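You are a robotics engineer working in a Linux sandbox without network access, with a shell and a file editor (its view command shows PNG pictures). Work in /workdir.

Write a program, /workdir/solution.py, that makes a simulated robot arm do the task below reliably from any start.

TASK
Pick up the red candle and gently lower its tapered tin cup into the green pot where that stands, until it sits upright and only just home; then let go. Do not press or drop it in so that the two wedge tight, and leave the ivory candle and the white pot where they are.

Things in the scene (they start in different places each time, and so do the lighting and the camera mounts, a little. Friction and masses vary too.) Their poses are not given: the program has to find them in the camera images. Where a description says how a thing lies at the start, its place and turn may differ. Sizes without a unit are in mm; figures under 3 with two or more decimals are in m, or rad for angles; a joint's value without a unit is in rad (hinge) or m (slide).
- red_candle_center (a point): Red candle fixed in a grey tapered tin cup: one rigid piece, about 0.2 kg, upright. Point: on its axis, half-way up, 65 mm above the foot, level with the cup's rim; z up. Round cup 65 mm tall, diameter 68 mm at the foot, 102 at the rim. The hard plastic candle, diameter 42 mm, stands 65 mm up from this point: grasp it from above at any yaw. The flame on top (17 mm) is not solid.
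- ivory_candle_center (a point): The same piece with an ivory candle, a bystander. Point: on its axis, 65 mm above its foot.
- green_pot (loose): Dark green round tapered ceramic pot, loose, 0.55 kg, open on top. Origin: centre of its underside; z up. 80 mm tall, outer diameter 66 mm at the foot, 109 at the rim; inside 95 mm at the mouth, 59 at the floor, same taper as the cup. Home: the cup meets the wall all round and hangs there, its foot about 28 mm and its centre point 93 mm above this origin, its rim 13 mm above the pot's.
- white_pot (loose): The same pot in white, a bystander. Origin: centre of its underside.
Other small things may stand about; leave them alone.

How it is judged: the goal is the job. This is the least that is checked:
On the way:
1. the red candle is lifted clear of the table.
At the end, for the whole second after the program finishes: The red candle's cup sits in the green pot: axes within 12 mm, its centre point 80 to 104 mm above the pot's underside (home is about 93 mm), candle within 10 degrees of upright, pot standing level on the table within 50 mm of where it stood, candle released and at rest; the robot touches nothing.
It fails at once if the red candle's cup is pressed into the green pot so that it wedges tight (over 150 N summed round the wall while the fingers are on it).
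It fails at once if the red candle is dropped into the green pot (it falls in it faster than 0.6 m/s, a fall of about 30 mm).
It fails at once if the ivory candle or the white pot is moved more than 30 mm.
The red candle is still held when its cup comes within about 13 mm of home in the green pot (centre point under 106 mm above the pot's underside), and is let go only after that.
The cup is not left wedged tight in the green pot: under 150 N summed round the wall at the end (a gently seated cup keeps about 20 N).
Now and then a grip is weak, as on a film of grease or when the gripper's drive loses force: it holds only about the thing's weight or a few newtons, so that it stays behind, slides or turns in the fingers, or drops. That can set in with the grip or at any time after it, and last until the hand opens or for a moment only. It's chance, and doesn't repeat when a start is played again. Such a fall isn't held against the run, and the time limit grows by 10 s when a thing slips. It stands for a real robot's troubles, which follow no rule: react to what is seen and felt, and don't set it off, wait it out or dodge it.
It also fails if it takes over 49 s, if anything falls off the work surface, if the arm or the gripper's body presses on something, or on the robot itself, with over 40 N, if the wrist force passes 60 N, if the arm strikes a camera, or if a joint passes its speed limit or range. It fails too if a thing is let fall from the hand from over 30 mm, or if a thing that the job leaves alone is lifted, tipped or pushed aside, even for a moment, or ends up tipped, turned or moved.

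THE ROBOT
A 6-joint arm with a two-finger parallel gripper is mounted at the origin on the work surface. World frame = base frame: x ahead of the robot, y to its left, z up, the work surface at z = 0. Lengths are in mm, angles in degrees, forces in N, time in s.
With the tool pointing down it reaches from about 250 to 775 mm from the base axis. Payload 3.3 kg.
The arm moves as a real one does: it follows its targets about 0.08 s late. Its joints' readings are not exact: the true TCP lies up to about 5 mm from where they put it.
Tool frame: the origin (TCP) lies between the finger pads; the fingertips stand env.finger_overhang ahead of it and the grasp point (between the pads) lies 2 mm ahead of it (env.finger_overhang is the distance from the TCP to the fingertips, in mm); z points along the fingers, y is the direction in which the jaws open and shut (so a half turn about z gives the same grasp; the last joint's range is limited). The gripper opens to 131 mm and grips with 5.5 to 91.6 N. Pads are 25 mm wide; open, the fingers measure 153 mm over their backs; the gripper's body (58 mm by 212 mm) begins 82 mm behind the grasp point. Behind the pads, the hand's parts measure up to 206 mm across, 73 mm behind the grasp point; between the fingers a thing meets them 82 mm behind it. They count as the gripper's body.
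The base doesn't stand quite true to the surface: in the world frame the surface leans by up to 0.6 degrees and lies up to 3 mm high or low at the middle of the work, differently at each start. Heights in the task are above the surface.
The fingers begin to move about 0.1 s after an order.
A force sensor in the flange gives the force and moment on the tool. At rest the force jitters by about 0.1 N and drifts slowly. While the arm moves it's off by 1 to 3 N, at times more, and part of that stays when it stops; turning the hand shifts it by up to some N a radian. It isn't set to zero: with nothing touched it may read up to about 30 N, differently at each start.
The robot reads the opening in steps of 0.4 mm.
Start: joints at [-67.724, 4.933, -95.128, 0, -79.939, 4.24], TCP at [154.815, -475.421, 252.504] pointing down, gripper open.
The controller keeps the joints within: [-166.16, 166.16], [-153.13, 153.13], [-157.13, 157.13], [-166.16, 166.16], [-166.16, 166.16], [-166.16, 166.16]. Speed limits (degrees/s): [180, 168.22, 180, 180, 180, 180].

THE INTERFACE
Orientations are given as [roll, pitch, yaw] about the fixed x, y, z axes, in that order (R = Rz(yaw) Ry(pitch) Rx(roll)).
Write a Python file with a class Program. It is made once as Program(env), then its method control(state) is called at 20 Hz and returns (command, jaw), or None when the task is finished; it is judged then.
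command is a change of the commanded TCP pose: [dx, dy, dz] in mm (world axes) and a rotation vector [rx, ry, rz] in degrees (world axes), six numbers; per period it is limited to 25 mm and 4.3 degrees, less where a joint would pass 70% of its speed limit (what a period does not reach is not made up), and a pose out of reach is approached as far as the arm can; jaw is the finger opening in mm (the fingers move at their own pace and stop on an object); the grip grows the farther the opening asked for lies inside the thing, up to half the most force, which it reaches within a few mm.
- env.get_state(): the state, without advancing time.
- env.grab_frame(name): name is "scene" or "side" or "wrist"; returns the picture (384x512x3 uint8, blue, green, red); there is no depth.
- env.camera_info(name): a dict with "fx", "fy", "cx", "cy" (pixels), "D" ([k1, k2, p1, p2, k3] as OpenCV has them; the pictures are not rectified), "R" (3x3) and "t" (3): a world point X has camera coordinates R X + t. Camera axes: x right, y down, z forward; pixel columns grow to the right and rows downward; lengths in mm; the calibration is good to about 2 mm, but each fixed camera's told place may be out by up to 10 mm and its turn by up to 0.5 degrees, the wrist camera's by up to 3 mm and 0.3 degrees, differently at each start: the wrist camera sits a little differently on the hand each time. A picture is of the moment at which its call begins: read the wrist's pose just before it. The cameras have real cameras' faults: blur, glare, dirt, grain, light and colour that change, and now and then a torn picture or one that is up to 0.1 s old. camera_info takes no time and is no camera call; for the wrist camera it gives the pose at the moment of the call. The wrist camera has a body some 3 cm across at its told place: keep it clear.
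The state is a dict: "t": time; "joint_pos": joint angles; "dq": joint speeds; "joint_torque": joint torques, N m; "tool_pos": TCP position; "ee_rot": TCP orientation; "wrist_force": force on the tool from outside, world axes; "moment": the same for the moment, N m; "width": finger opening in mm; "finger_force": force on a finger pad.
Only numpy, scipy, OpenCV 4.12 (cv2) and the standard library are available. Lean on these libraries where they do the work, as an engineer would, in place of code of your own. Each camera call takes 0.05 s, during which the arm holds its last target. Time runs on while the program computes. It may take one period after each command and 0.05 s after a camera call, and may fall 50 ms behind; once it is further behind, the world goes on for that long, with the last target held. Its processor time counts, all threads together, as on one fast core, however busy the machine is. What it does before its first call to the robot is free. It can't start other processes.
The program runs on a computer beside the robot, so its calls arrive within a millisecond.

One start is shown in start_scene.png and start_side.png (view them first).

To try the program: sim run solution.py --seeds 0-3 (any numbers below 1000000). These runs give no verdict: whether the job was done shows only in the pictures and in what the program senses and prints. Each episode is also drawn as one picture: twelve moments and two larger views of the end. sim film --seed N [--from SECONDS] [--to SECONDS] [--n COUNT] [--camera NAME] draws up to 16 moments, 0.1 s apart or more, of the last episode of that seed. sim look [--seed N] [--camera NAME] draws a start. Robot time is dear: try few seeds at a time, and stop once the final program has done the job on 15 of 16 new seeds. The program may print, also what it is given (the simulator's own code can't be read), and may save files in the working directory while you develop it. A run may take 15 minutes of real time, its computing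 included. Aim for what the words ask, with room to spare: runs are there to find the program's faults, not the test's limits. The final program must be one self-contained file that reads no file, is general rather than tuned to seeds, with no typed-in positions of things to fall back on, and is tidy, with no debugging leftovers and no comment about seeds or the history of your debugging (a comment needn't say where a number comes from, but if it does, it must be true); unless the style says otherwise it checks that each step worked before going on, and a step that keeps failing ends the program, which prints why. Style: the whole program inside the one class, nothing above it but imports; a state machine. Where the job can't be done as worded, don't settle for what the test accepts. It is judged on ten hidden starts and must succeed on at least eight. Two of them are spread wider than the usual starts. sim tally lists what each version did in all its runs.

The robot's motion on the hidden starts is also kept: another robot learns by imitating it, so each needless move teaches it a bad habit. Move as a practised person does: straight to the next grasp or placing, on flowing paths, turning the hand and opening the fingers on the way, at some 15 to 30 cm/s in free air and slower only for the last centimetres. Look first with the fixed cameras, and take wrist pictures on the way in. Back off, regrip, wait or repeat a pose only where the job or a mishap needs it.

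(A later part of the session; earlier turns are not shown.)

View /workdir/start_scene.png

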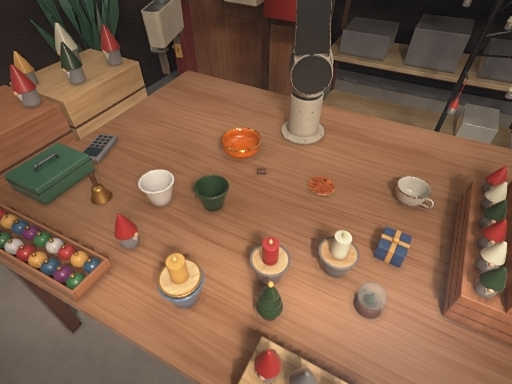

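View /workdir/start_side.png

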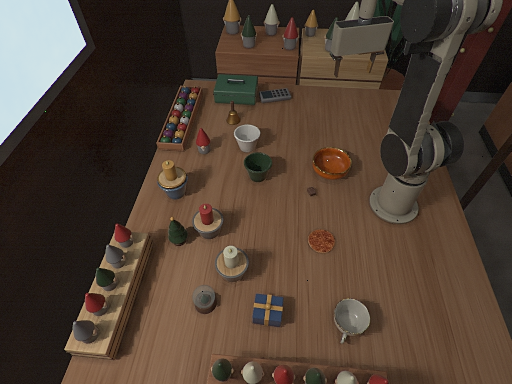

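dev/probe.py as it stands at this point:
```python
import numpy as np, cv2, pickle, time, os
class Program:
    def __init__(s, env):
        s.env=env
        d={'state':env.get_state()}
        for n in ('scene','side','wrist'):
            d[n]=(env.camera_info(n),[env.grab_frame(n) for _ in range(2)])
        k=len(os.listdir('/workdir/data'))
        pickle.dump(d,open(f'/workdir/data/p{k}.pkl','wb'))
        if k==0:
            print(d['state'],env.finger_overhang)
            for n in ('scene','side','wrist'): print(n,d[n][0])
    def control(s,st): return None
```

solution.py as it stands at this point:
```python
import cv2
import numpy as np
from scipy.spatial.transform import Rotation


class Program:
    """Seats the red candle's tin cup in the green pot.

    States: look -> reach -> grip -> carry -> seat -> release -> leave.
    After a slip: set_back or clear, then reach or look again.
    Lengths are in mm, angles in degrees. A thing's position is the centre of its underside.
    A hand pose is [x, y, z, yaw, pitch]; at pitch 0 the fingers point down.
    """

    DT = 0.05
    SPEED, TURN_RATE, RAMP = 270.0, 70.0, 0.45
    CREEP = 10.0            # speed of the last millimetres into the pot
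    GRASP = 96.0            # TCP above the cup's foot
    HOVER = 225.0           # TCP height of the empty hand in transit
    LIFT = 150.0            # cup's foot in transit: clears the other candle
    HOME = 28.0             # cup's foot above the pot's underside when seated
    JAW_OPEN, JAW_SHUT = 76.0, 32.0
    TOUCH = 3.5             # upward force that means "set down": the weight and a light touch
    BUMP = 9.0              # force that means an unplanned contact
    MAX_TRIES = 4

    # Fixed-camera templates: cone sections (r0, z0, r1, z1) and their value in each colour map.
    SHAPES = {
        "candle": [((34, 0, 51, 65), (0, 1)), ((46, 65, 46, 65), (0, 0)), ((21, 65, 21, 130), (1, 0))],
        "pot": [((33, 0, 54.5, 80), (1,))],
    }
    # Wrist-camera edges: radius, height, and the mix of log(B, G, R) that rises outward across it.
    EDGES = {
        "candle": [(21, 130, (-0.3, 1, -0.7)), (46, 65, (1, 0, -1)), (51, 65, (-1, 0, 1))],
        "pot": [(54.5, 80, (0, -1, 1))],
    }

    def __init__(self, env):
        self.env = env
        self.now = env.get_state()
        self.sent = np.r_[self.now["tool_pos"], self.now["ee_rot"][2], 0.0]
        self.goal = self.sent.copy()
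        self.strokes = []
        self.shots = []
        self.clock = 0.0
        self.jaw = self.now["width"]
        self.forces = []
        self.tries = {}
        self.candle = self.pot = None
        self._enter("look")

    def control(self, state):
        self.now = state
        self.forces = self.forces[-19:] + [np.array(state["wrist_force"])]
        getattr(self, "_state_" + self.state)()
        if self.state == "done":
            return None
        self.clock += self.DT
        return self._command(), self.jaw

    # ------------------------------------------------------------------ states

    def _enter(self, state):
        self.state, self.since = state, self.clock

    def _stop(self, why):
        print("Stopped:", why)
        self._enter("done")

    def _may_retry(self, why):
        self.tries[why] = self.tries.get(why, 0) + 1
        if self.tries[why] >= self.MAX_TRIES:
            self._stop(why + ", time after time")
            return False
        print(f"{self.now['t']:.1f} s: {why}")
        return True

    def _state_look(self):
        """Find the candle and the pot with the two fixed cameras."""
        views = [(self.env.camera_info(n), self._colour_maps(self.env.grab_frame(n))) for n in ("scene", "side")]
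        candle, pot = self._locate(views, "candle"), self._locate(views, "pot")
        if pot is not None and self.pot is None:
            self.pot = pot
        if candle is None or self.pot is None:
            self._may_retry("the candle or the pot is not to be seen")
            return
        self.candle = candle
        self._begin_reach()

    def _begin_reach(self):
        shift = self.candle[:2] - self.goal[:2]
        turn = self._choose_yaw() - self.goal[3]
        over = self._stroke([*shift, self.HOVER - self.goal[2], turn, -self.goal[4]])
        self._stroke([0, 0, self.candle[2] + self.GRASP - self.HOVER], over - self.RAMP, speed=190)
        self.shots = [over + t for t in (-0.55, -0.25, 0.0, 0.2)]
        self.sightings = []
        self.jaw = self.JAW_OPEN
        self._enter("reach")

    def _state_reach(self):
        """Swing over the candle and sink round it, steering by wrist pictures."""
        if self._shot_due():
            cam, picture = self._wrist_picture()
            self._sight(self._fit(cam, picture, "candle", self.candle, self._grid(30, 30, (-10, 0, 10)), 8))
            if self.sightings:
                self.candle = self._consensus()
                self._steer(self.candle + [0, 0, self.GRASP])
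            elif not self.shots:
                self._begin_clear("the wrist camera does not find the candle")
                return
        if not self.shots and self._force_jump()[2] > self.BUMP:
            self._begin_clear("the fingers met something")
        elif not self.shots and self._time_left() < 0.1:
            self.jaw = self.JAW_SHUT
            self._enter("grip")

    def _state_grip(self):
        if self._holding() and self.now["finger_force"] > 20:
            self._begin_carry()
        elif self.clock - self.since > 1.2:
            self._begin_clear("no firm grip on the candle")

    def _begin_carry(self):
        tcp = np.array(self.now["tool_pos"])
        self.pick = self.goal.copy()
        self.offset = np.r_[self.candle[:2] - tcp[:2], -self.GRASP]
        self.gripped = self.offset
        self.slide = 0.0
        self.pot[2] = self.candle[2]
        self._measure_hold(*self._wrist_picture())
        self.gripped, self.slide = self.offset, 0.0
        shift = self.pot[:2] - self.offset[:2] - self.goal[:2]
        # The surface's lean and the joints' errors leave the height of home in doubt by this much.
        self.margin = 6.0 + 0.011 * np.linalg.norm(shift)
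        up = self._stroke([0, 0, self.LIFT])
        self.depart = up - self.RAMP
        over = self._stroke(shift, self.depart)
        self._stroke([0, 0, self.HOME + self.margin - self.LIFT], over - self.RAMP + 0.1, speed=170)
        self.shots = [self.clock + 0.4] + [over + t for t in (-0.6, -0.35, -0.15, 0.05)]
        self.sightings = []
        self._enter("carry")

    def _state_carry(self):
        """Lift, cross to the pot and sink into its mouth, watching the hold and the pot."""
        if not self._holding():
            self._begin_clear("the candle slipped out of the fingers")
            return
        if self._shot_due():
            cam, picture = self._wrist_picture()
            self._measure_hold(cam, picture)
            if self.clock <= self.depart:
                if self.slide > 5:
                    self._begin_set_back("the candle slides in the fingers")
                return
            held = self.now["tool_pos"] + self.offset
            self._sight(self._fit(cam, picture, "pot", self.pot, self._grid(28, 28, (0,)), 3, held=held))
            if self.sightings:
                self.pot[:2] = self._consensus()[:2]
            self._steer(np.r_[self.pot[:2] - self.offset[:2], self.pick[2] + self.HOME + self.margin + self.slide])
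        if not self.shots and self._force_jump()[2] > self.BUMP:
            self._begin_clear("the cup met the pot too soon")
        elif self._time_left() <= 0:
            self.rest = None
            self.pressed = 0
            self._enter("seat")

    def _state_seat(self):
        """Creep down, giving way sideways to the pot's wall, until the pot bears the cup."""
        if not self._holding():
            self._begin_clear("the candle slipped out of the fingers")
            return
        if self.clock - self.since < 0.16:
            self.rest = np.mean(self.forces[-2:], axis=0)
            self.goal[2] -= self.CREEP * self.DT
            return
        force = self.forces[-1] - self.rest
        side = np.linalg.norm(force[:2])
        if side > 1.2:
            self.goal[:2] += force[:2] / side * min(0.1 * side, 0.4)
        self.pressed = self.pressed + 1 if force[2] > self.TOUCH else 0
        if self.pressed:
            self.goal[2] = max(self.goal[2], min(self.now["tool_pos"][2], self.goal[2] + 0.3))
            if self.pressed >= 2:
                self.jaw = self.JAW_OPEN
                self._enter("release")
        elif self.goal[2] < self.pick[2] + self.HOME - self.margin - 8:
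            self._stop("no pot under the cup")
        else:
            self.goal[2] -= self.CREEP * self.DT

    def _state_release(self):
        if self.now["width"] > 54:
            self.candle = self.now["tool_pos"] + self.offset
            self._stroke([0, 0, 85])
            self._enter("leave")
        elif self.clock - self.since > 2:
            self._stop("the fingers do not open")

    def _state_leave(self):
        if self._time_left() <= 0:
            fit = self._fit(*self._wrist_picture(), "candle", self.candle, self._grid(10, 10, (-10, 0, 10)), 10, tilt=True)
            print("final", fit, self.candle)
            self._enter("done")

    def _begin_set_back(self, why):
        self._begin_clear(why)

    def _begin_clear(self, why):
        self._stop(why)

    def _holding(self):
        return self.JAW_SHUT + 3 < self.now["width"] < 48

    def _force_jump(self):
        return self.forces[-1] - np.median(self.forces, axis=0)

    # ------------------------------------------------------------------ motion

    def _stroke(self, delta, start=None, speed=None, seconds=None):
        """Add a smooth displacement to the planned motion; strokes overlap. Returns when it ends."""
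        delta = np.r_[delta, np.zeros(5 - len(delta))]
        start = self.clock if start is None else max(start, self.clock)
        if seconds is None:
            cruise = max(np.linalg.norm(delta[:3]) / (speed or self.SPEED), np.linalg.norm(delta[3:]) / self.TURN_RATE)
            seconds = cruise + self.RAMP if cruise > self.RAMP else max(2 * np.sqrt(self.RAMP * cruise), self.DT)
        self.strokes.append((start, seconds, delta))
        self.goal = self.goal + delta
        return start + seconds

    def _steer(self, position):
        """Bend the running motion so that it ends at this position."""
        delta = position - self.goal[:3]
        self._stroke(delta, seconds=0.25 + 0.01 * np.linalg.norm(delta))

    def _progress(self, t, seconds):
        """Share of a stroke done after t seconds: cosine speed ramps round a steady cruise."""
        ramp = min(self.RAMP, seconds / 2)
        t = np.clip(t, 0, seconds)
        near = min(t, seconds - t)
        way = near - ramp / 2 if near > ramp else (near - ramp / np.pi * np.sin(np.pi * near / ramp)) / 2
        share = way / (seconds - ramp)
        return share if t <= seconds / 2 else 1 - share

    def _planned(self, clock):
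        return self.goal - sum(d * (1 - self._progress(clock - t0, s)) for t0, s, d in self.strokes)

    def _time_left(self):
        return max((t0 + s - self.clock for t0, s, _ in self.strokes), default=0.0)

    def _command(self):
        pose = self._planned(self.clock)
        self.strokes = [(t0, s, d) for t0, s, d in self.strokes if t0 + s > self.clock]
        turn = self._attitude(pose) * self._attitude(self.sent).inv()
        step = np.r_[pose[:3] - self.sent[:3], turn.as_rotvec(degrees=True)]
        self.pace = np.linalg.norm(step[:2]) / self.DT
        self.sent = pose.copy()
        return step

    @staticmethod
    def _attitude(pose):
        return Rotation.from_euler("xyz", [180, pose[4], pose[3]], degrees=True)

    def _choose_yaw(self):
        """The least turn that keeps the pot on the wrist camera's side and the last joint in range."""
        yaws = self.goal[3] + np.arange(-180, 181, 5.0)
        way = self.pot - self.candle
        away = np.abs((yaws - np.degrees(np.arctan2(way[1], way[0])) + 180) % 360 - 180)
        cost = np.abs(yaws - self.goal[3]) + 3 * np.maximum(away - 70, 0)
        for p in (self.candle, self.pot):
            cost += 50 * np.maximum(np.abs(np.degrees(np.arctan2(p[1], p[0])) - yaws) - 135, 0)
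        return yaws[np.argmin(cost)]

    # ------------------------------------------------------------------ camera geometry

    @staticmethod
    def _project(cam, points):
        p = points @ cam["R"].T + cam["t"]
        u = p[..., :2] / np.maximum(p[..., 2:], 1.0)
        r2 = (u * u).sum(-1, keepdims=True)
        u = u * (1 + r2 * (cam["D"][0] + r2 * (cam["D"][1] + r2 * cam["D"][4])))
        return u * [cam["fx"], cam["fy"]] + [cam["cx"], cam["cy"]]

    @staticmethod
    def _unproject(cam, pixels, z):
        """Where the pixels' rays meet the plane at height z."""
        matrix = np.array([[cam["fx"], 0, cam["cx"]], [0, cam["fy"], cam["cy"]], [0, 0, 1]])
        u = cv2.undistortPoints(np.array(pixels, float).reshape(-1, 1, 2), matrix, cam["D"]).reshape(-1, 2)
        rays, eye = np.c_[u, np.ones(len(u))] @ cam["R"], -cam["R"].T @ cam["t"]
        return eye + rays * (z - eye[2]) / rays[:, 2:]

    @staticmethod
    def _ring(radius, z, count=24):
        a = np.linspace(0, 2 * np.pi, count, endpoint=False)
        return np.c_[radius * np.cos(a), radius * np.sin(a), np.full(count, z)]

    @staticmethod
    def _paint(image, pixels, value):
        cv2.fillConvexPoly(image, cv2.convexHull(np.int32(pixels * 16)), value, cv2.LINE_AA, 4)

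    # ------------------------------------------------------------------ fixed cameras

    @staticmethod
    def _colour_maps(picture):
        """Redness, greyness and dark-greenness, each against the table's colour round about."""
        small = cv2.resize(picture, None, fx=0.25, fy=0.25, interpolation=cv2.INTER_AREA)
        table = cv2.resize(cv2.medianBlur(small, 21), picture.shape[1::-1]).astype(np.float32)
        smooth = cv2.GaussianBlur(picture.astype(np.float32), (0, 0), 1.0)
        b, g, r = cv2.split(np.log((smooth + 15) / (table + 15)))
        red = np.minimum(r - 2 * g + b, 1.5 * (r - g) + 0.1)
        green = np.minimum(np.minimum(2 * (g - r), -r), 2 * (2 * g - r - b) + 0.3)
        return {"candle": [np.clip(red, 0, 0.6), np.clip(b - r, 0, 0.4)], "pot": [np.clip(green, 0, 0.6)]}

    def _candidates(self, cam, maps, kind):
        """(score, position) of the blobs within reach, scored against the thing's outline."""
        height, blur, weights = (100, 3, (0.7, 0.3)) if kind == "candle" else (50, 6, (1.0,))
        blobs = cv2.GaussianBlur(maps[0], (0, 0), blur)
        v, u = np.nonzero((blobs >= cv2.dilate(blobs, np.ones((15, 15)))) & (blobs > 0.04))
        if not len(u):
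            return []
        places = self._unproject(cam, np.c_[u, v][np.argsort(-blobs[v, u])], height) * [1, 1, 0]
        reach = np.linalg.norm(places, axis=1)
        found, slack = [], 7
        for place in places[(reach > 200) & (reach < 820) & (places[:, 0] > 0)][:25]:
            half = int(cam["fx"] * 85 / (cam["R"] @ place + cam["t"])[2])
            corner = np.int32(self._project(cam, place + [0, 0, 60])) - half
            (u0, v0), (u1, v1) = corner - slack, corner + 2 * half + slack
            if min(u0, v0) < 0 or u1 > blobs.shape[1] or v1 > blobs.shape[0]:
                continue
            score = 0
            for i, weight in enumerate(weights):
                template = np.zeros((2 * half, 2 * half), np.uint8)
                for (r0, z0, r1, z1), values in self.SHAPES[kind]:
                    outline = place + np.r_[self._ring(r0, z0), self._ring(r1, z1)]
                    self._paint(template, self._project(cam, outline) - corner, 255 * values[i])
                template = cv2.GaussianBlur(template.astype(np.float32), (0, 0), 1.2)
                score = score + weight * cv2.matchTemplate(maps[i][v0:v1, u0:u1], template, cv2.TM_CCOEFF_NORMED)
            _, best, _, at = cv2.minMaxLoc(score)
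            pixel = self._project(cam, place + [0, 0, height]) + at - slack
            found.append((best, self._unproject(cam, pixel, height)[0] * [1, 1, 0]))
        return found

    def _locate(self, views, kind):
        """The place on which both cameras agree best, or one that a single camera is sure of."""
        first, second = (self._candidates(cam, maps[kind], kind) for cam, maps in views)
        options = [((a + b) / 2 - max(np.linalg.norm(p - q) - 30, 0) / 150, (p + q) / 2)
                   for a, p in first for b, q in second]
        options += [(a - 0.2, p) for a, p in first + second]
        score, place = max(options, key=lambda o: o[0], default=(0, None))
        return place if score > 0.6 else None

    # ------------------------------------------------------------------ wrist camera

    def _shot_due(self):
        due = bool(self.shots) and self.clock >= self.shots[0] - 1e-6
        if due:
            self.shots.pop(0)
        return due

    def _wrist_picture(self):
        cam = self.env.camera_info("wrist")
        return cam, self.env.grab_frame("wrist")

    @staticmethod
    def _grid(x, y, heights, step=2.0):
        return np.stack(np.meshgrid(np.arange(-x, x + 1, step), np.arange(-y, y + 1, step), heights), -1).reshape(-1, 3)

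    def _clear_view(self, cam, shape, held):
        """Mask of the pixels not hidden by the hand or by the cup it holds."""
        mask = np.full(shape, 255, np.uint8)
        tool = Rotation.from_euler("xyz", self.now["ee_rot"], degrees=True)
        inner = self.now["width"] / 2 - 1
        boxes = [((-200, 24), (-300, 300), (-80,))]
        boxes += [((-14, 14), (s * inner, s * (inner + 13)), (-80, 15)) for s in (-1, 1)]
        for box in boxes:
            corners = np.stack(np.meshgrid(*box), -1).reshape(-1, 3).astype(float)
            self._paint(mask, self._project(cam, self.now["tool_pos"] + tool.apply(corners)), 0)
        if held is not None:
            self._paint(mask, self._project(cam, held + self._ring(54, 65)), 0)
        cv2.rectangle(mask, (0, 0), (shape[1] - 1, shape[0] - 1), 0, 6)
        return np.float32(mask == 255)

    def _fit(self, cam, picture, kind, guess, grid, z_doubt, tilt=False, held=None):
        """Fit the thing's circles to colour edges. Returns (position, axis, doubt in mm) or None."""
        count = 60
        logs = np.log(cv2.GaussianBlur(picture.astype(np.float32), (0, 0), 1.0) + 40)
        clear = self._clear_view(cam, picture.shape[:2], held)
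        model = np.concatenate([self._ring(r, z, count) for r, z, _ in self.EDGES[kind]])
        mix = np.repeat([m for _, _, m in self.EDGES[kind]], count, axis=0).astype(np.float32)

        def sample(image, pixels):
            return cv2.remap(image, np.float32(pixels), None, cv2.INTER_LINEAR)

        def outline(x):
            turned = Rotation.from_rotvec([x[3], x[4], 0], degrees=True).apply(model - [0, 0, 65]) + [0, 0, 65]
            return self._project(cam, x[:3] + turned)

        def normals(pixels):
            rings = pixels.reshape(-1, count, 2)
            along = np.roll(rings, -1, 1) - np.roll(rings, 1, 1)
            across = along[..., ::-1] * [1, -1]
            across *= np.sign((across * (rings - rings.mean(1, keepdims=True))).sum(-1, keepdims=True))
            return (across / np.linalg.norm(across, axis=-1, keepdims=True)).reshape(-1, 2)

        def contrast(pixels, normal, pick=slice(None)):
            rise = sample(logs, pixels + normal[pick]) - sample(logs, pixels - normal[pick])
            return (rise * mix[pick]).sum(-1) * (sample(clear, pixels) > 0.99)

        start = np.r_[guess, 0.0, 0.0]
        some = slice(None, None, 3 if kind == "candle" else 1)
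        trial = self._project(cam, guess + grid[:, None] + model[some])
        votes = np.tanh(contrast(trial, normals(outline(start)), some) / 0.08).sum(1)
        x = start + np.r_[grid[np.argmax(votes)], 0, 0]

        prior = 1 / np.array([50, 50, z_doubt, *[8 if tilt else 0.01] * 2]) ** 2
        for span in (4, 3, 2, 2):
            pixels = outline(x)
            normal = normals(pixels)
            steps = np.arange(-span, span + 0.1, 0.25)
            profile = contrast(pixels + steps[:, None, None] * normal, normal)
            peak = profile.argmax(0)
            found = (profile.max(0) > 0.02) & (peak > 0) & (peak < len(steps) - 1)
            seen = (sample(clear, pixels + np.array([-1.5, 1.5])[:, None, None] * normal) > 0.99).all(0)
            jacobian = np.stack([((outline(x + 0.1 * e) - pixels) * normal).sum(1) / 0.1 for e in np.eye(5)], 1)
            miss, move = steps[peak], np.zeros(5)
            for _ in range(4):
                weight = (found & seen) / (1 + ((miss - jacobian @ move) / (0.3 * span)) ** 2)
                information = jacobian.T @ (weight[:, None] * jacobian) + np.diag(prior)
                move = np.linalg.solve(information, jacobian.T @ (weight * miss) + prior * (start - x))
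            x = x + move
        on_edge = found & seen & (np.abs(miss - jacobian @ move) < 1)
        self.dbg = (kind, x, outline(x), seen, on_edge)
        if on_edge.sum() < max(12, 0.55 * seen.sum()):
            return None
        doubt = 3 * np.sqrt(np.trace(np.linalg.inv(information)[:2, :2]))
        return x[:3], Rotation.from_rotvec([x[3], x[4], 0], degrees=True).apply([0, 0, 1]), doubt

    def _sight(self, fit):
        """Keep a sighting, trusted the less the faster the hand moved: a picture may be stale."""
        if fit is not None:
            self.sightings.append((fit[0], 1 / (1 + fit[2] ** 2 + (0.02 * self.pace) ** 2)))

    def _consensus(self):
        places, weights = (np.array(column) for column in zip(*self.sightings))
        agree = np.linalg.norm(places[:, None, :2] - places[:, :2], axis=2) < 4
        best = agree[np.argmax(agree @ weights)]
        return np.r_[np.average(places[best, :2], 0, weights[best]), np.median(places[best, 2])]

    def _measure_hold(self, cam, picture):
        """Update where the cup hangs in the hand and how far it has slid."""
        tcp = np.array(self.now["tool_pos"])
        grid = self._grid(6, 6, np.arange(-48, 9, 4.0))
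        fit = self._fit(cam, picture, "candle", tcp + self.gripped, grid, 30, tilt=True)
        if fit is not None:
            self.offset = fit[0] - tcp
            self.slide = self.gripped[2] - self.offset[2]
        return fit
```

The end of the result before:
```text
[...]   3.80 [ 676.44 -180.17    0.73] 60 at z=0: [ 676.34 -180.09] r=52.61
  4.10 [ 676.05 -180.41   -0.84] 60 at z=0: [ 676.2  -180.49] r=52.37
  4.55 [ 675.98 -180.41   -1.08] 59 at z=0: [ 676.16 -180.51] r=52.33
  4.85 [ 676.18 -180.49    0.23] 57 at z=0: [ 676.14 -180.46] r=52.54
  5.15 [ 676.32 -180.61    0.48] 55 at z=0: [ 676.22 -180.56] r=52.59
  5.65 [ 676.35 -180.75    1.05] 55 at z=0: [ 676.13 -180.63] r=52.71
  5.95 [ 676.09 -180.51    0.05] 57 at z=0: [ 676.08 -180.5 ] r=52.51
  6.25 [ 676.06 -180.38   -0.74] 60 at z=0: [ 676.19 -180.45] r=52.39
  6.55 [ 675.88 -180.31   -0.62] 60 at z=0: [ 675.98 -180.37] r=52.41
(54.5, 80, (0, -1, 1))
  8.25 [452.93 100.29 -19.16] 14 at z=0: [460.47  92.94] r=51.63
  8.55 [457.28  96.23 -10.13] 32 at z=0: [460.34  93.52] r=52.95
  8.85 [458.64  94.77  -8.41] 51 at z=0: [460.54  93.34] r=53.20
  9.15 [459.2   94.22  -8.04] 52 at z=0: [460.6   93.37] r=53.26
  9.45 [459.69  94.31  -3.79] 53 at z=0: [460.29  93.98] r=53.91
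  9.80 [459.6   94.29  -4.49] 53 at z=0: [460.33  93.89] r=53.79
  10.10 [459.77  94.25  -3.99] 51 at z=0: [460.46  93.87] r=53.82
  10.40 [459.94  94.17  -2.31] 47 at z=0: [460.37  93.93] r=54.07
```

```bash
cd /workdir; python3 - <<'E'
s=open('solution.py').read()
s=s.replace('[(21, 130, (-0.3, 1, -0.7)), (46, 65, (1, 0, -1)), (51, 65, (-1, 0, 1))]','[(20.8, 130, (-0.3, 1, -0.7)), (47.2, 65, (1, 0, -1)), (52.5, 65, (-1, 0, 1))]').replace('[(54.5, 80, (0, -1, 1))]','[(54.0, 80, (0, -1, 1))]').replace('8 if tilt else 0.01','8 if tilt else 0.5').replace('step=2.0','step=2.5')
open('solution.py','w').write(s)
E
cat > dev/wrap.txt <<'E'

import pickle, os, time
Base = Program
class Program(Base):
    def __init__(s, env):
        s.log, s.fits, s.looks = [], [], []
        s.fn = '/workdir/data/r%03d.pkl' % len([f for f in os.listdir('/workdir/data') if f[0] == 'r'])
        open(s.fn, 'wb').close(); print(s.fn)
        np.set_printoptions(precision=1, suppress=True)
        grab = env.grab_frame
        class E:
            finger_overhang = env.finger_overhang
            get_state = staticmethod(env.get_state); camera_info = staticmethod(env.camera_info)
            @staticmethod
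            def grab_frame(n):
                c = env.camera_info(n); im = grab(n)
                if n != 'wrist': s.looks.append((s.now['t'], n, c, im))
                return im
        s.f = open(s.fn, 'ab')
        super().__init__(E)
    def _enter(s, st):
        print(f"[{s.now['t']:.2f} {st}]", end=' '); super()._enter(st)
    def _fit(s, cam, pic, kind, guess, grid, *a, **k):
        r = super()._fit(cam, pic, kind, guess, grid, *a, **k)
        s.fits.append(dict(t=s.now['t'], state=s.state, st=dict(s.now), cam=cam, pic=pic, kind=kind, guess=np.array(guess), grid=grid, a=a, k=k, r=r, dbg=getattr(s, 'dbg', None)))
        return r
    def control(s, st):
        r = super().control(st)
        s.log.append((dict(st), s.state, s.sent.copy(), s.jaw))
        pickle.dump((s.log, s.fits, s.looks), s.f); s.f.flush(); s.log, s.fits, s.looks = [], [], []
        return r
E
cat > dev/run.sh <<'E'
cd /workdir; cat solution.py dev/wrap.txt $2 > dev/logged.py; sim run dev/logged.py --seeds $1
E
cat > dev/show.py <<'E'
import pickle,numpy as np,cv2,sys
np.set_printoptions(precision=1,suppress=True,linewidth=200)
def load(n):
    f=open(f'/workdir/data/r{int(n):03d}.pkl','rb');L,F,K=[],[],[]
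    while 1:
        try:a,b,c=pickle.load(f)
        except Exception:break
        L+=a;F+=b;K+=c
    return L,F,K
if __name__=='__main__':
  L,F,K=load(sys.argv[1]);T=[]
  for f in F:
    r=f['r'];k,x,px,seen,on=f['dbg']
    print(f"{f['t']:.2f}",f['state'],f['kind'],'OK' if r else '--',x,'rel',x[:3]-f['st']['tool_pos'],'guess',f['guess'],on.sum(),seen.sum(),r and round(r[2],1))
    v=cv2.resize(f['pic'][70:270,130:382],None,fx=1.6,fy=1.6,interpolation=cv2.INTER_CUBIC)
    for p,s,o in zip(px,seen,on):
        if s: cv2.circle(v,tuple(np.int32((p-[130,70]+.5)*1.6)),1,(255,0,0) if o else (0,0,0),-1)
    T.append(cv2.putText(v,f"{f['t']:.2f} {f['kind']} {bool(r)}",(5,15),0,.5,(0,0,0)))
  while len(T)%5:T.append(T[0]*0)
  cv2.imwrite('m.png',np.vstack([np.hstack(T[i:i+5]) for i in range(0,len(T),5)]))
  if len(sys.argv)>2:
    for st,s,c,j in L:
        if float(sys.argv[2])<=st['t']<=float(sys.argv[3]): print(f"{st['t']:.2f} {s:8s}",c,st['tool_pos'],'F',st['wrist_force'],f"w {st['width']:.1f} ff {st['finger_force']:.1f}")
E
bash dev/run.sh 1; python3 dev/show.py 0 2.5 20
```

View /workdir/m.png

```text
seed 1: ran (11.8 s)
  peaks (forces smoothed over 0.04 s; joint_speed as a share of its limit): {'wrist_N': 7.85, 'joint_speed': 0.19}
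  printed:
    /workdir/data/r000.pkl
    [0.00 look] [0.00 reach] [3.35 grip] [3.65 carry] [7.90 seat] [9.45 release] [9.65 leave] final (array([436.1, 352.4,  24.2]), array([0., 0., 1.]), np.float64(1.0898644789038396)) [436.4 352.8  25.8]
    [10.45 done] 
seed 1 drawn, picture: /workdir/pics/film_3_1.png
1 run
2.00 reach candle -- [ 615.7 -207.1   -5.5    0.3    0.2] rel [  85.7   52.5 -238.6] guess [ 621.5 -206.6    0. ] 84 180 None
2.35 reach candle OK [ 616.  -207.8   -6.3   -0.     0.3] rel [  17.7   13.2 -234.4] guess [ 621.5 -206.6    0. ] 115 180 1.2
2.65 reach candle OK [ 614.3 -209.8   -4.7   -0.1    0.5] rel [  -6.2   -1.5 -201. ] guess [ 616.  -207.8   -6.3] 179 179 1.0
2.90 reach candle OK [ 614.6 -209.9   -3.1   -0.1    0.7] rel [  -2.6   -2.5 -158.6] guess [ 614.5 -209.5   -5.5] 164 171 0.8
3.65 grip candle OK [ 615.2 -209.9   -1.    -0.3    1.5] rel [  0.6  -0.1 -92.3] guess [ 614.6 -209.7   -4.8] 79 79 0.7
4.10 carry candle OK [ 610.8 -207.1   24.4   -0.5    1.8] rel [ -1.3   2.1 -92.6] guess [ 612.6 -209.3   24.8] 81 81 0.7
6.35 carry candle OK [474.  241.  150.4  -0.3   1.2] rel [ -1.2   1.9 -93.7] guess [475.8 239.  151.9] 75 81 0.8
6.35 carry pot OK [436.5 352.7  -2.9   0.    0.1] rel [ -38.7  113.5 -247. ] guess [443.3 352.2  -4.7] 38 48 2.6
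6.65 carry candle OK [453.1 304.9 150.7  -0.4   0.8] rel [ -1.1   1.9 -93.7] guess [454.9 302.8 152.1] 70 81 0.8
6.65 carry pot OK [436.9 351.7  -6.1  -0.   -0.1] rel [ -17.4   48.7 -250.5] guess [436.5 352.7  -4.7] 20 27 3.3
6.90 carry candle OK [439.1 342.6 149.6  -0.4   1.4] rel [ -1.2   1.9 -92.9] guess [440.9 340.6 150.2] 72 81 0.8
6.90 carry pot OK [436.8 352.9  -4.6   0.   -0. ] rel [  -3.5   12.2 -247.1] guess [436.7 352.1  -4.7] 17 17 2.7
7.15 carry candle OK [438.9 353.4 131.   -0.3   1. ] rel [ -1.1   1.9 -93.4] guess [440.5 351.4 132.2] 70 81 0.8
7.15 carry pot -- [437.2 353.   -4.7   0.    0. ] rel [  -2.8    1.5 -229.1] guess [436.7 352.6  -4.7] 11 11 None
10.45 leave candle OK [436.1 352.4  24.2  -0.2   0.7] rel [  -1.3    1.6 -179.3] guess [436.4 352.8  25.8] 154 177 1.1
2.50 reach    [ 618.5 -207.5  197.5   37.8    0. ] [ 612.6 -211.1  218. ] F [ 0.3  6.6 -0.8] w 76.0 ff 0.0
2.55 reach    [ 617.6 -207.5  186.7   38.     0. ] [ 615.2 -209.1  212.8] F [ 0.1  7.3 -2.3] w 76.0 ff 0.0
2.60 reach    [ 616.6 -207.6  175.9   38.     0. ] [ 619.2 -208.4  205.9] F [ 1.6  7.3 -0.3] w 76.0 ff 0.0
2.65 reach    [ 616.  -207.8  165.9   38.     0. ] [ 620.5 -208.3  196.3] F [ 2.1  6.8 -0.2] w 76.0 ff 0.0
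2.75 reach    [ 615.7 -208.2  156.5   38.     0. ] [ 616.3 -207.2  177.6] F [-0.7  6.5 -2.2] w 76.0 ff 0.0
2.80 reach    [ 615.1 -208.8  147.3   38.     0. ] [ 616.  -207.1  171.7] F [-0.3  6.4 -0.2] w 76.0 ff 0.0
2.85 reach    [ 614.7 -209.3  138.1   38.     0. ] [ 617.1 -207.4  164.3] F [ 1.3  6.1 -0.9] w 76.0 ff 0.0
2.90 reach    [ 614.5 -209.5  128.7   38.     0. ] [ 617.2 -207.4  155.4] F [ 0.1  6.6 -1.6] w 76.0 ff 0.0
3.00 reach    [ 614.5 -209.6  119.7   38.     0. ] [ 615.1 -206.9  139.4] F [-1.2  6.4 -2.8] w 76.0 ff 0.0
3.05 reach    [ 614.6 -209.7  111.6   38.     0. ] [ 615.4 -207.3  133.8] F [-0.1  5.7 -1.3] w 76.0 ff 0.0
3.10 reach    [ 614.6 -209.7  104.7   38.     0. ] [ 616.6 -208.1  126.7] F [ 0.7  5.9 -1.5] w 76.0 ff 0.0
3.15 reach    [ 614.6 -209.7   99.2   38.     0. ] [ 616.6 -208.4  118.2] F [ 1.1  6.4 -1.5] w 76.0 ff 0.0
3.20 reach    [ 614.6 -209.7   95.2   38.     0. ] [ 615.9 -208.5  109.7] F [ 1.4  6.4 -3.6] w 76.0 ff 0.0
3.25 reach    [ 614.6 -209.7   92.8   38.     0. ] [ 615.  -208.6  102.3] F [ 0.9  7.  -4.1] w 76.0 ff 0.0
3.30 reach    [ 614.6 -209.7   91.6   38.     0. ] [ 614.4 -208.8   96.7] F [ 0.   6.4 -3.6] w 76.0 ff 0.0
3.35 grip     [ 614.6 -209.7   91.3   38.     0. ] [ 614.1 -209.    93.1] F [-0.3  5.8 -3.4] w 76.0 ff 0.0
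3.40 grip     [ 614.6 -209.7   91.3   38.     0. ] [ 614.2 -209.2   91.5] F [ 0.3  6.2 -2.6] w 76.0 ff 0.0
3.45 grip     [ 614.6 -209.7   91.3   38.     0. ] [ 614.4 -209.5   91.2] F [ 0.3  6.6 -1.8] w 76.0 ff 0.0
3.50 grip     [ 614.6 -209.7   91.3   38.     0. ] [ 614.5 -209.6   91.2] F [ 0.4  6.6 -2.2] w 71.0 ff 0.0
3.55 grip     [ 614.6 -209.7   91.3   38.     0. ] [ 614.5 -209.7   91.2] F [ 0.6  6.7 -2.2] w 61.4 ff 0.0
3.60 grip     [ 614.6 -209.7   91.3   38.     0. ] [ 614.5 -209.7   91.2] F [ 0.5  6.6 -2.3] w 50.7 ff 0.0
3.65 carry    [ 614.6 -209.7   91.5   38.     0. ] [ 614.6 -209.8   91.2] F [-0.7  7.5  1. ] w 41.5 ff 45.9
3.75 carry    [ 614.6 -209.7   92.4   38.     0. ] [ 614.6 -209.8   91.3] F [ 0.8  6.9 -1.1] w 41.5 ff 45.8
3.80 carry    [ 614.6 -209.7   94.8   38.     0. ] [ 614.6 -209.8   91.3] F [ 0.6  6.9 -1.1] w 41.5 ff 45.8
3.85 carry    [ 614.6 -209.7   99.3   38.     0. ] [ 614.6 -209.8   91.2] F [ 0.6  7.  -1. ] w 41.5 ff 45.8
3.90 carry    [ 614.6 -209.7  106.    38.     0. ] [ 614.5 -209.8   91.4] F [ 1.   6.4 -5.7] w 41.5 ff 45.8
3.95 carry    [ 614.6 -209.7  115.1   38.     0. ] [ 613.2 -209.5   93. ] F [-0.1  6.1 -8.1] w 41.5 ff 45.8
4.00 carry    [ 614.6 -209.7  126.1   38.     0. ] [ 611.7 -209.    97.6] F [-0.6  6.8 -8. ] w 41.5 ff 45.8
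4.05 carry    [ 614.6 -209.7  138.7   38.     0. ] [ 611.4 -208.9  105.9] F [ 0.1  7.3 -6.6] w 41.5 ff 45.8
4.10 carry    [ 614.6 -209.7  152.1   38.     0. ] [ 612.1 -209.1  117. ] F [-0.   6.4 -6.3] w 41.5 ff 45.8
4.20 carry    [ 614.6 -209.7  165.6   38.     0. ] [ 615.  -210.   139.1] F [ 1.5  5.4 -3.8] w 41.5 ff 45.8
4.25 carry    [ 614.6 -209.7  179.1   38.     0. ] [ 614.8 -209.9  147.1] F [ 1.1  5.2 -7.1] w 41.5 ff 45.8
4.30 carry    [ 614.5 -209.6  192.5   38.     0. ] [ 613.3 -209.5  157.7] F [ 0.6  6.6 -6.8] w 41.5 ff 45.8
4.35 carry    [ 614.3 -208.9  205.2   38.     0. ] [ 613.  -209.4  170.7] F [ 0.6  6.1 -4.8] w 41.5 ff 45.8
4.40 carry    [ 613.7 -206.7  216.4   38.     0. ] [ 613.5 -209.6  184.8] F [ 0.3  6.7 -3.1] w 41.5 ff 45.8
4.45 carry    [ 612.4 -202.7  225.7   38.     0. ] [ 614.  -209.7  198.7] F [ 0.5  6.  -3.1] w 41.5 ff 45.8
4.50 carry    [ 610.5 -196.5  232.7   38.     0. ] [ 613.8 -209.6  211.3] F [ 0.9  5.4 -2.3] w 41.5 ff 45.8
4.55 carry    [ 608.  -188.1  237.4   38.     0. ] [ 612.9 -207.8  221.9] F [ 2.1  4.4 -2.1] w 41.5 ff 45.8
4.60 carry    [ 604.8 -177.7  240.1   38.     0. ] [ 611.5 -203.4  230.1] F [ 0.   4.  -3.9] w 41.5 ff 45.8
4.65 carry    [ 601.1 -165.8  241.1   38.     0. ] [ 610.2 -196.2  236.9] F [ 1.9  3.2 -2.7] w 41.5 ff 45.8
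4.70 carry    [ 597.3 -153.1  241.3   38.     0. ] [ 608.2 -186.3  241.4] F [ 2.6  3.4 -3.8] w 41.5 ff 45.8
4.75 carry    [ 593.3 -140.2  241.3   38.     0. ] [ 604.3 -174.4  243.5] F [ 1.9  5.3 -2.6] w 41.5 ff 45.8
4.80 carry    [ 589.4 -127.3  241.3   38.     0. ] [ 598.8 -161.3  243.9] F [ 0.1  5.8 -3.3] w 41.5 ff 45.8
4.85 carry    [ 585.4 -114.3  241.3   38.     0. ] [ 594.  -147.9  243.6] F [ 0.9  6.2 -4.1] w 41.5 ff 45.8
4.90 carry    [ 581.5 -101.4  241.3   38.     0. ] [ 589.8 -134.7  243.2] F [ 0.2  6.3 -4.7] w 41.5 ff 45.8
4.95 carry    [577.5 -88.5 241.3  38.    0. ] [ 585.8 -121.5  243.1] F [-0.4  5.1 -4.9] w 41.5 ff 45.8
5.00 carry    [573.6 -75.6 241.3  38.    0. ] [ 581.8 -108.5  243.2] F [-0.4  5.3 -3.7] w 41.5 ff 45.8
5.05 carry    [569.6 -62.7 241.3  38.    0. ] [578.  -95.6 243.2] F [-0.7  5.8 -4.6] w 41.5 ff 45.8
5.10 carry    [565.7 -49.8 241.3  38.    0. ] [574.1 -82.7 243.3] F [ 0.6  6.7 -4.6] w 41.5 ff 45.8
5.15 carry    [561.7 -36.9 241.3  38.    0. ] [570.2 -69.7 243.3] F [ 0.6  5.5 -3.9] w 41.5 ff 45.8
5.20 carry    [557.8 -24.  241.3  38.    0. ] [566.3 -56.8 243.3] F [ 0.2  6.2 -4.3] w 41.5 ff 45.8
5.25 carry    [553.8 -11.1 241.3  38.    0. ] [562.4 -43.9 243.3] F [ 0.4  6.7 -6.1] w 41.5 ff 45.8
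5.30 carry    [549.9   1.8 241.3  38.    0. ] [558.5 -31.  243.4] F [ 0.1  5.3 -4. ] w 41.5 ff 45.8
5.35 carry    [545.9  14.8 241.3  38.    0. ] [554.6 -18.1 243.4] F [ 0.2  4.7 -4.3] w 41.5 ff 45.8
5.40 carry    [542.   27.7 241.3  38.    0. ] [550.7  -5.3 243.4] F [ 0.1  5.2 -5.2] w 41.5 ff 45.8
5.45 carry    [538.   40.6 241.3  38.    0. ] [546.8   7.7 243.4] F [ 1.   6.  -4.9] w 41.5 ff 45.8
5.50 carry    [534.1  53.5 241.3  38.    0. ] [542.9  20.6 243.4] F [ 0.3  5.3 -4.4] w 41.5 ff 45.8
5.55 carry    [530.1  66.4 241.3  38.    0. ] [539.   33.5 243.4] F [ 1.5  5.7 -3.8] w 41.5 ff 45.8
5.60 carry    [526.2  79.3 241.3  38.    0. ] [535.1  46.4 243.4] F [ 0.4  6.9 -5.1] w 41.5 ff 45.8
5.65 carry    [522.2  92.2 241.3  38.    0. ] [531.2  59.3 243.4] F [ 1.4  6.2 -5.6] w 41.5 ff 45.8
5.70 carry    [518.3 105.1 241.3  38.    0. ] [527.3  72.2 243.4] F [-0.   5.6 -5.3] w 41.5 ff 45.8
5.75 carry    [514.4 118.  241.3  38.    0. ] [523.4  85.1 243.5] F [ 0.7  7.8 -5. ] w 41.5 ff 45.8
5.80 carry    [510.4 130.9 241.3  38.    0. ] [519.5  98.  243.5] F [ 0.8  6.1 -4.8] w 41.5 ff 45.8
5.85 carry    [506.5 143.9 241.3  38.    0. ] [515.6 110.9 243.5] F [ 0.4  6.  -4.7] w 41.5 ff 45.8
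5.90 carry    [502.5 156.8 241.3  38.    0. ] [511.7 123.8 243.5] F [-0.3  6.6 -4.7] w 41.5 ff 45.8
5.95 carry    [498.6 169.7 241.3  38.    0. ] [507.7 136.7 243.5] F [-0.6  6.2 -5.2] w 41.5 ff 45.8
6.00 carry    [494.6 182.6 241.3  38.    0. ] [503.8 149.6 243.5] F [-0.6  4.8 -3.9] w 41.5 ff 45.8
6.05 carry    [490.7 195.5 241.3  38.    0. ] [499.8 162.5 243.5] F [ 1.3  5.2 -3.5] w 41.5 ff 45.8
6.10 carry    [486.7 208.4 241.3  38.    0. ] [495.5 175.2 243.5] F [ 0.4  6.6 -4.3] w 41.5 ff 45.8
6.15 carry    [482.8 221.3 241.3  38.    0. ] [490.9 187.8 243.5] F [ 0.7  6.4 -4.6] w 41.5 ff 45.8
6.20 carry    [478.8 234.2 241.3  38.    0. ] [486.5 200.3 243.6] F [-0.4  6.9 -4.1] w 41.5 ff 45.8
6.25 carry    [474.9 247.1 241.3  38.    0. ] [482.5 213.1 243.8] F [ 0.3  6.9 -3.6] w 41.5 ff 45.8
6.30 carry    [470.9 260.  241.3  38.    0. ] [478.8 226.1 244. ] F [ 0.9  5.8 -5. ] w 41.5 ff 45.8
6.35 carry    [466.8 272.9 241.4  38.    0. ] [475.2 239.1 244.1] F [-0.2  5.9 -5.1] w 41.5 ff 45.8
6.45 carry    [462.1 285.6 241.6  38.    0. ] [469.9 259.1 244. ] F [ 1.6  4.8 -4.8] w 41.5 ff 45.8
6.50 carry    [456.6 298.  242.   38.    0. ] [467.7 266.7 243.7] F [ 1.8  2.8 -5.1] w 41.5 ff 45.8
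6.55 carry    [451.2 310.1 242.4  38.    0. ] [464.2 277.8 243.7] F [ 1.   6.1 -3.9] w 41.5 ff 45.8
6.60 carry    [446.8 321.5 242.7  38.    0. ] [459.6 290.4 243.9] F [ 0.9  6.3 -5.3] w 41.5 ff 45.8
6.65 carry    [443.6 331.3 242.5  38.    0. ] [454.3 302.9 244.4] F [ 0.1  5.7 -4.4] w 41.5 ff 45.8
6.75 carry    [441.2 339.1 241.7  38.    0. ] [446.9 321.1 244.9] F [ 1.2  6.  -3.9] w 41.5 ff 45.8
6.80 carry    [439.6 344.5 239.7  38.    0. ] [444.7 326.8 244.7] F [ 0.   5.3 -5.4] w 41.5 ff 45.8
6.85 carry    [438.5 347.9 236.4  38.    0. ] [442.5 334.1 244.1] F [ 0.4  7.3 -4.4] w 41.5 ff 45.8
6.90 carry    [438.  349.6 231.6  38.    0. ] [440.3 340.7 242.5] F [ 0.4  7.7 -3.8] w 41.5 ff 45.8
7.00 carry    [437.9 350.3 225.2  38.    0. ] [437.7 347.2 237.2] F [-0.3  6.1 -4.5] w 41.5 ff 45.8
7.05 carry    [437.9 350.6 217.6  38.    0. ] [438.6 349.2 235.3] F [ 0.9  6.2 -3.1] w 41.5 ff 45.8
7.10 carry    [437.9 350.7 209.2  38.    0. ] [439.7 350.9 231.3] F [ 0.3  7.2 -1.9] w 41.5 ff 45.8
7.15 carry    [437.9 350.7 200.7  38.    0. ] [439.9 351.5 224.4] F [ 0.5  8.1 -2.5] w 41.5 ff 45.8
7.25 carry    [437.9 350.7 192.3  38.    0. ] [438.  349.8 209.3] F [-0.6  5.4 -5.2] w 41.5 ff 45.8
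7.30 carry    [437.8 350.7 184.   38.    0. ] [437.9 349.8 203.9] F [-0.3  4.9 -3.6] w 41.5 ff 45.8
7.35 carry    [437.8 350.7 175.7  38.    0. ] [438.8 350.6 197.1] F [-0.3  6.  -2.9] w 41.5 ff 45.8
7.40 carry    [437.8 350.7 167.2  38.    0. ] [439.  350.7 189.1] F [ 0.5  5.9 -3.7] w 41.5 ff 45.8
7.45 carry    [437.8 350.7 159.   38.    0. ] [438.7 350.5 180.4] F [ 0.7  6.4 -3.2] w 41.5 ff 45.8
7.50 carry    [437.8 350.7 151.5  38.    0. ] [438.4 350.2 171.6] F [ 0.3  5.8 -3.3] w 41.5 ff 45.8
7.55 carry    [437.8 350.7 145.   38.    0. ] [438.3 350.1 163.1] F [-0.   5.5 -4.6] w 41.5 ff 45.8
7.60 carry    [437.8 350.7 140.   38.    0. ] [438.2 350.  155. ] F [ 0.4  6.4 -5.2] w 41.5 ff 45.8
7.65 carry    [437.8 350.7 136.5  38.    0. ] [438.  349.9 147.8] F [ 0.2  5.4 -4.9] w 41.5 ff 45.8
7.70 carry    [437.8 350.7 134.3  38.    0. ] [437.8 349.8 141.9] F [ 0.3  5.7 -5. ] w 41.5 ff 45.8
7.75 carry    [437.8 350.7 133.2  38.    0. ] [437.6 349.9 137.5] F [ 0.2  5.4 -4.6] w 41.5 ff 45.8
7.80 carry    [437.8 350.7 132.9  38.    0. ] [437.5 350.  134.7] F [-0.   6.1 -4.4] w 41.5 ff 45.8
7.85 carry    [437.8 350.7 132.9  38.    0. ] [437.6 350.1 133.4] F [ 0.   6.6 -5. ] w 41.5 ff 45.8
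7.90 seat     [437.8 350.7 132.9  38.    0. ] [437.8 350.4 133.1] F [ 0.4  6.2 -4.2] w 41.5 ff 45.8
7.95 seat     [437.8 350.7 132.4  38.    0. ] [437.8 350.5 133.1] F [ 0.6  6.1 -4.2] w 41.5 ff 45.8
8.00 seat     [437.8 350.7 131.9  38.    0. ] [437.8 350.5 133.1] F [ 0.3  6.2 -4. ] w 41.5 ff 45.8
8.05 seat     [437.8 350.7 131.4  38.    0. ] [438.  350.7 133.1] F [ 0.2  6.4 -4.3] w 41.5 ff 45.8
8.10 seat     [437.8 350.7 130.9  38.    0. ] [438.2 350.9 133.1] F [ 0.3  6.2 -3.7] w 41.5 ff 45.8
8.15 seat     [437.8 350.7 130.4  38.    0. ] [438.3 351.  132.9] F [ 0.5  6.2 -3.9] w 41.5 ff 45.8
8.20 seat     [437.8 350.7 129.9  38.    0. ] [438.2 351.  132.5] F [ 0.6  6.6 -4.1] w 41.5 ff 45.8
8.25 seat     [437.8 350.7 129.4  38.    0. ] [438.1 350.8 132. ] F [ 0.1  6.3 -4.2] w 41.5 ff 45.8
8.30 seat     [437.8 350.7 128.9  38.    0. ] [438.1 350.8 131.3] F [ 0.1  6.4 -3.8] w 41.5 ff 45.8
8.35 seat     [437.8 350.7 128.4  38.    0. ] [438.  350.7 130.6] F [ 0.2  6.1 -4.2] w 41.5 ff 45.8
8.40 seat     [437.8 350.7 127.9  38.    0. ] [437.9 350.6 129.9] F [ 0.6  6.2 -4. ] w 41.5 ff 45.8
8.45 seat     [437.8 350.7 127.4  38.    0. ] [437.9 350.6 129.2] F [ 0.6  6.4 -4.4] w 41.5 ff 45.8
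8.50 seat     [437.8 350.7 126.9  38.    0. ] [437.9 350.6 128.6] F [ 0.6  6.3 -4.2] w 41.5 ff 45.8
8.55 seat     [437.8 350.7 126.4  38.    0. ] [437.8 350.6 128.1] F [ 0.3  6.5 -4. ] w 41.5 ff 45.8
8.60 seat     [437.8 350.7 125.9  38.    0. ] [437.9 350.6 127.6] F [ 0.1  6.7 -4.3] w 41.5 ff 45.8
8.65 seat     [437.8 350.7 125.4  38.    0. ] [437.8 350.6 127.1] F [ 0.2  6.4 -4.2] w 41.5 ff 45.8
8.70 seat     [437.8 350.7 124.9  38.    0. ] [437.8 350.6 126.6] F [ 0.2  6.3 -4.2] w 41.5 ff 45.8
8.75 seat     [437.8 350.7 124.4  38.    0. ] [437.8 350.6 126. ] F [ 0.5  6.3 -4.1] w 41.5 ff 45.8
8.80 seat     [437.8 350.7 123.9  38.    0. ] [437.8 350.6 125.5] F [ 0.3  6.3 -4.3] w 41.5 ff 45.8
8.85 seat     [437.8 350.7 123.4  38.    0. ] [437.8 350.6 125. ] F [ 0.4  6.3 -4.1] w 41.5 ff 45.8
8.90 seat     [437.8 350.7 122.9  38.    0. ] [437.8 350.6 124.5] F [ 0.2  6.3 -4. ] w 41.5 ff 45.8
8.95 seat     [437.8 350.7 122.4  38.    0. ] [437.8 350.6 124. ] F [ 0.2  6.4 -4.3] w 41.5 ff 45.8
9.00 seat     [437.8 350.7 121.9  38.    0. ] [437.8 350.6 123.5] F [ 0.3  6.2 -4.1] w 41.5 ff 45.8
9.05 seat     [437.8 350.7 121.4  38.    0. ] [437.8 350.6 123. ] F [ 0.6  6.3 -4.3] w 41.5 ff 45.8
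9.10 seat     [437.8 350.7 120.9  38.    0. ] [437.8 350.6 122.5] F [ 0.2  6.2 -4.2] w 41.5 ff 45.8
9.15 seat     [437.7 350.8 120.4  38.    0. ] [437.8 350.6 122. ] F [-0.6  7.4 -3.1] w 41.5 ff 45.8
9.20 seat     [437.6 350.9 119.9  38.    0. ] [437.8 350.6 121.6] F [-0.5  7.3 -3.2] w 41.5 ff 45.8
9.25 seat     [437.6 350.9 119.4  38.    0. ] [437.8 350.7 121.1] F [-0.1  7.3 -3.3] w 41.5 ff 45.8
9.30 seat     [437.6 351.1 118.9  38.    0. ] [437.7 350.8 120.6] F [-0.4  7.4 -3.3] w 41.5 ff 45.8
9.35 seat     [437.6 351.1 118.4  38.    0. ] [437.6 350.9 120.1] F [-0.7  7.  -3.1] w 41.5 ff 45.8
9.40 seat     [437.5 351.  118.7  38.    0. ] [437.6 350.9 119.7] F [-1.   5.9  3. ] w 41.5 ff 45.8
9.45 release  [437.3 350.9 119.   38.    0. ] [437.7 351.  119.7] F [-1.6  5.1  5.9] w 41.5 ff 45.8
9.50 release  [437.3 350.9 119.   38.    0. ] [437.7 351.  119.7] F [-1.5  5.3  5.5] w 41.5 ff 45.8
9.55 release  [437.3 350.9 119.   38.    0. ] [437.6 351.  119.7] F [-1.4  5.2  5.5] w 41.5 ff 45.8
9.60 release  [437.3 350.9 119.   38.    0. ] [437.6 351.  119.5] F [ 0.7  6.8 -1.2] w 46.5 ff 0.0
9.65 leave    [437.3 350.9 119.2  38.    0. ] [437.5 350.8 119.2] F [ 0.5  6.3 -1.7] w 55.7 ff 0.0
9.70 leave    [437.3 350.9 120.3  38.    0. ] [437.4 350.7 119.1] F [ 0.5  6.3 -1.8] w 66.4 ff 0.0
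9.75 leave    [437.3 350.9 123.1  38.    0. ] [437.3 350.7 119.1] F [ 0.6  6.4 -1.7] w 72.6 ff 0.0
9.80 leave    [437.3 350.9 128.2  38.    0. ] [437.3 350.6 119. ] F [ 0.3  6.4 -1.8] w 74.9 ff 0.0
9.85 leave    [437.3 350.9 135.5  38.    0. ] [437.1 350.5 119.2] F [ 1.   7.  -2.7] w 75.6 ff 0.0
9.90 leave    [437.3 350.9 144.9  38.    0. ] [435.7 349.2 121. ] F [ 0.1  6.1 -4.7] w 76.0 ff 0.0
9.95 leave    [437.3 350.9 155.6  38.    0. ] [434.7 348.2 126.5] F [-0.1  5.8 -5.5] w 76.0 ff 0.0
10.00 leave    [437.3 350.9 166.8  38.    0. ] [434.8 348.3 135.4] F [ 1.   6.6 -4.2] w 76.0 ff 0.0
10.05 leave    [437.3 350.9 177.6  38.    0. ] [435.5 348.9 146.5] F [ 2.   6.8 -2.1] w 76.0 ff 0.0
10.10 leave    [437.3 350.9 187.1  38.    0. ] [436.1 349.5 158.6] F [ 1.8  6.4 -2.6] w 76.0 ff 0.0
10.15 leave    [437.3 350.9 194.6  38.    0. ] [436.5 349.9 170.4] F [ 0.7  6.  -0.6] w 76.0 ff 0.0
10.20 leave    [437.3 350.9 199.7  38.    0. ] [436.9 350.3 181.3] F [ 0.6  6.6 -0.3] w 76.0 ff 0.0
10.25 leave    [437.3 350.9 202.7  38.    0. ] [437.3 350.6 190.3] F [ 0.8  6.3 -0.4] w 76.0 ff 0.0
10.30 leave    [437.3 350.9 203.8  38.    0. ] [437.5 350.8 197. ] F [ 1.7  5.6 -0.9] w 76.0 ff 0.0
10.35 leave    [437.3 350.9 204.   38.    0. ] [437.6 350.9 201.3] F [ 0.7  5.9 -0.8] w 76.0 ff 0.0
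10.40 leave    [437.3 350.9 204.   38.    0. ] [437.6 350.9 203.2] F [ 0.7  6.4 -1.5] w 76.0 ff 0.0
10.45 done     [437.3 350.9 204.   38.    0. ] [437.4 350.7 203.6] F [ 0.6  6.5 -2.2] w 76.0 ff 0.0
```

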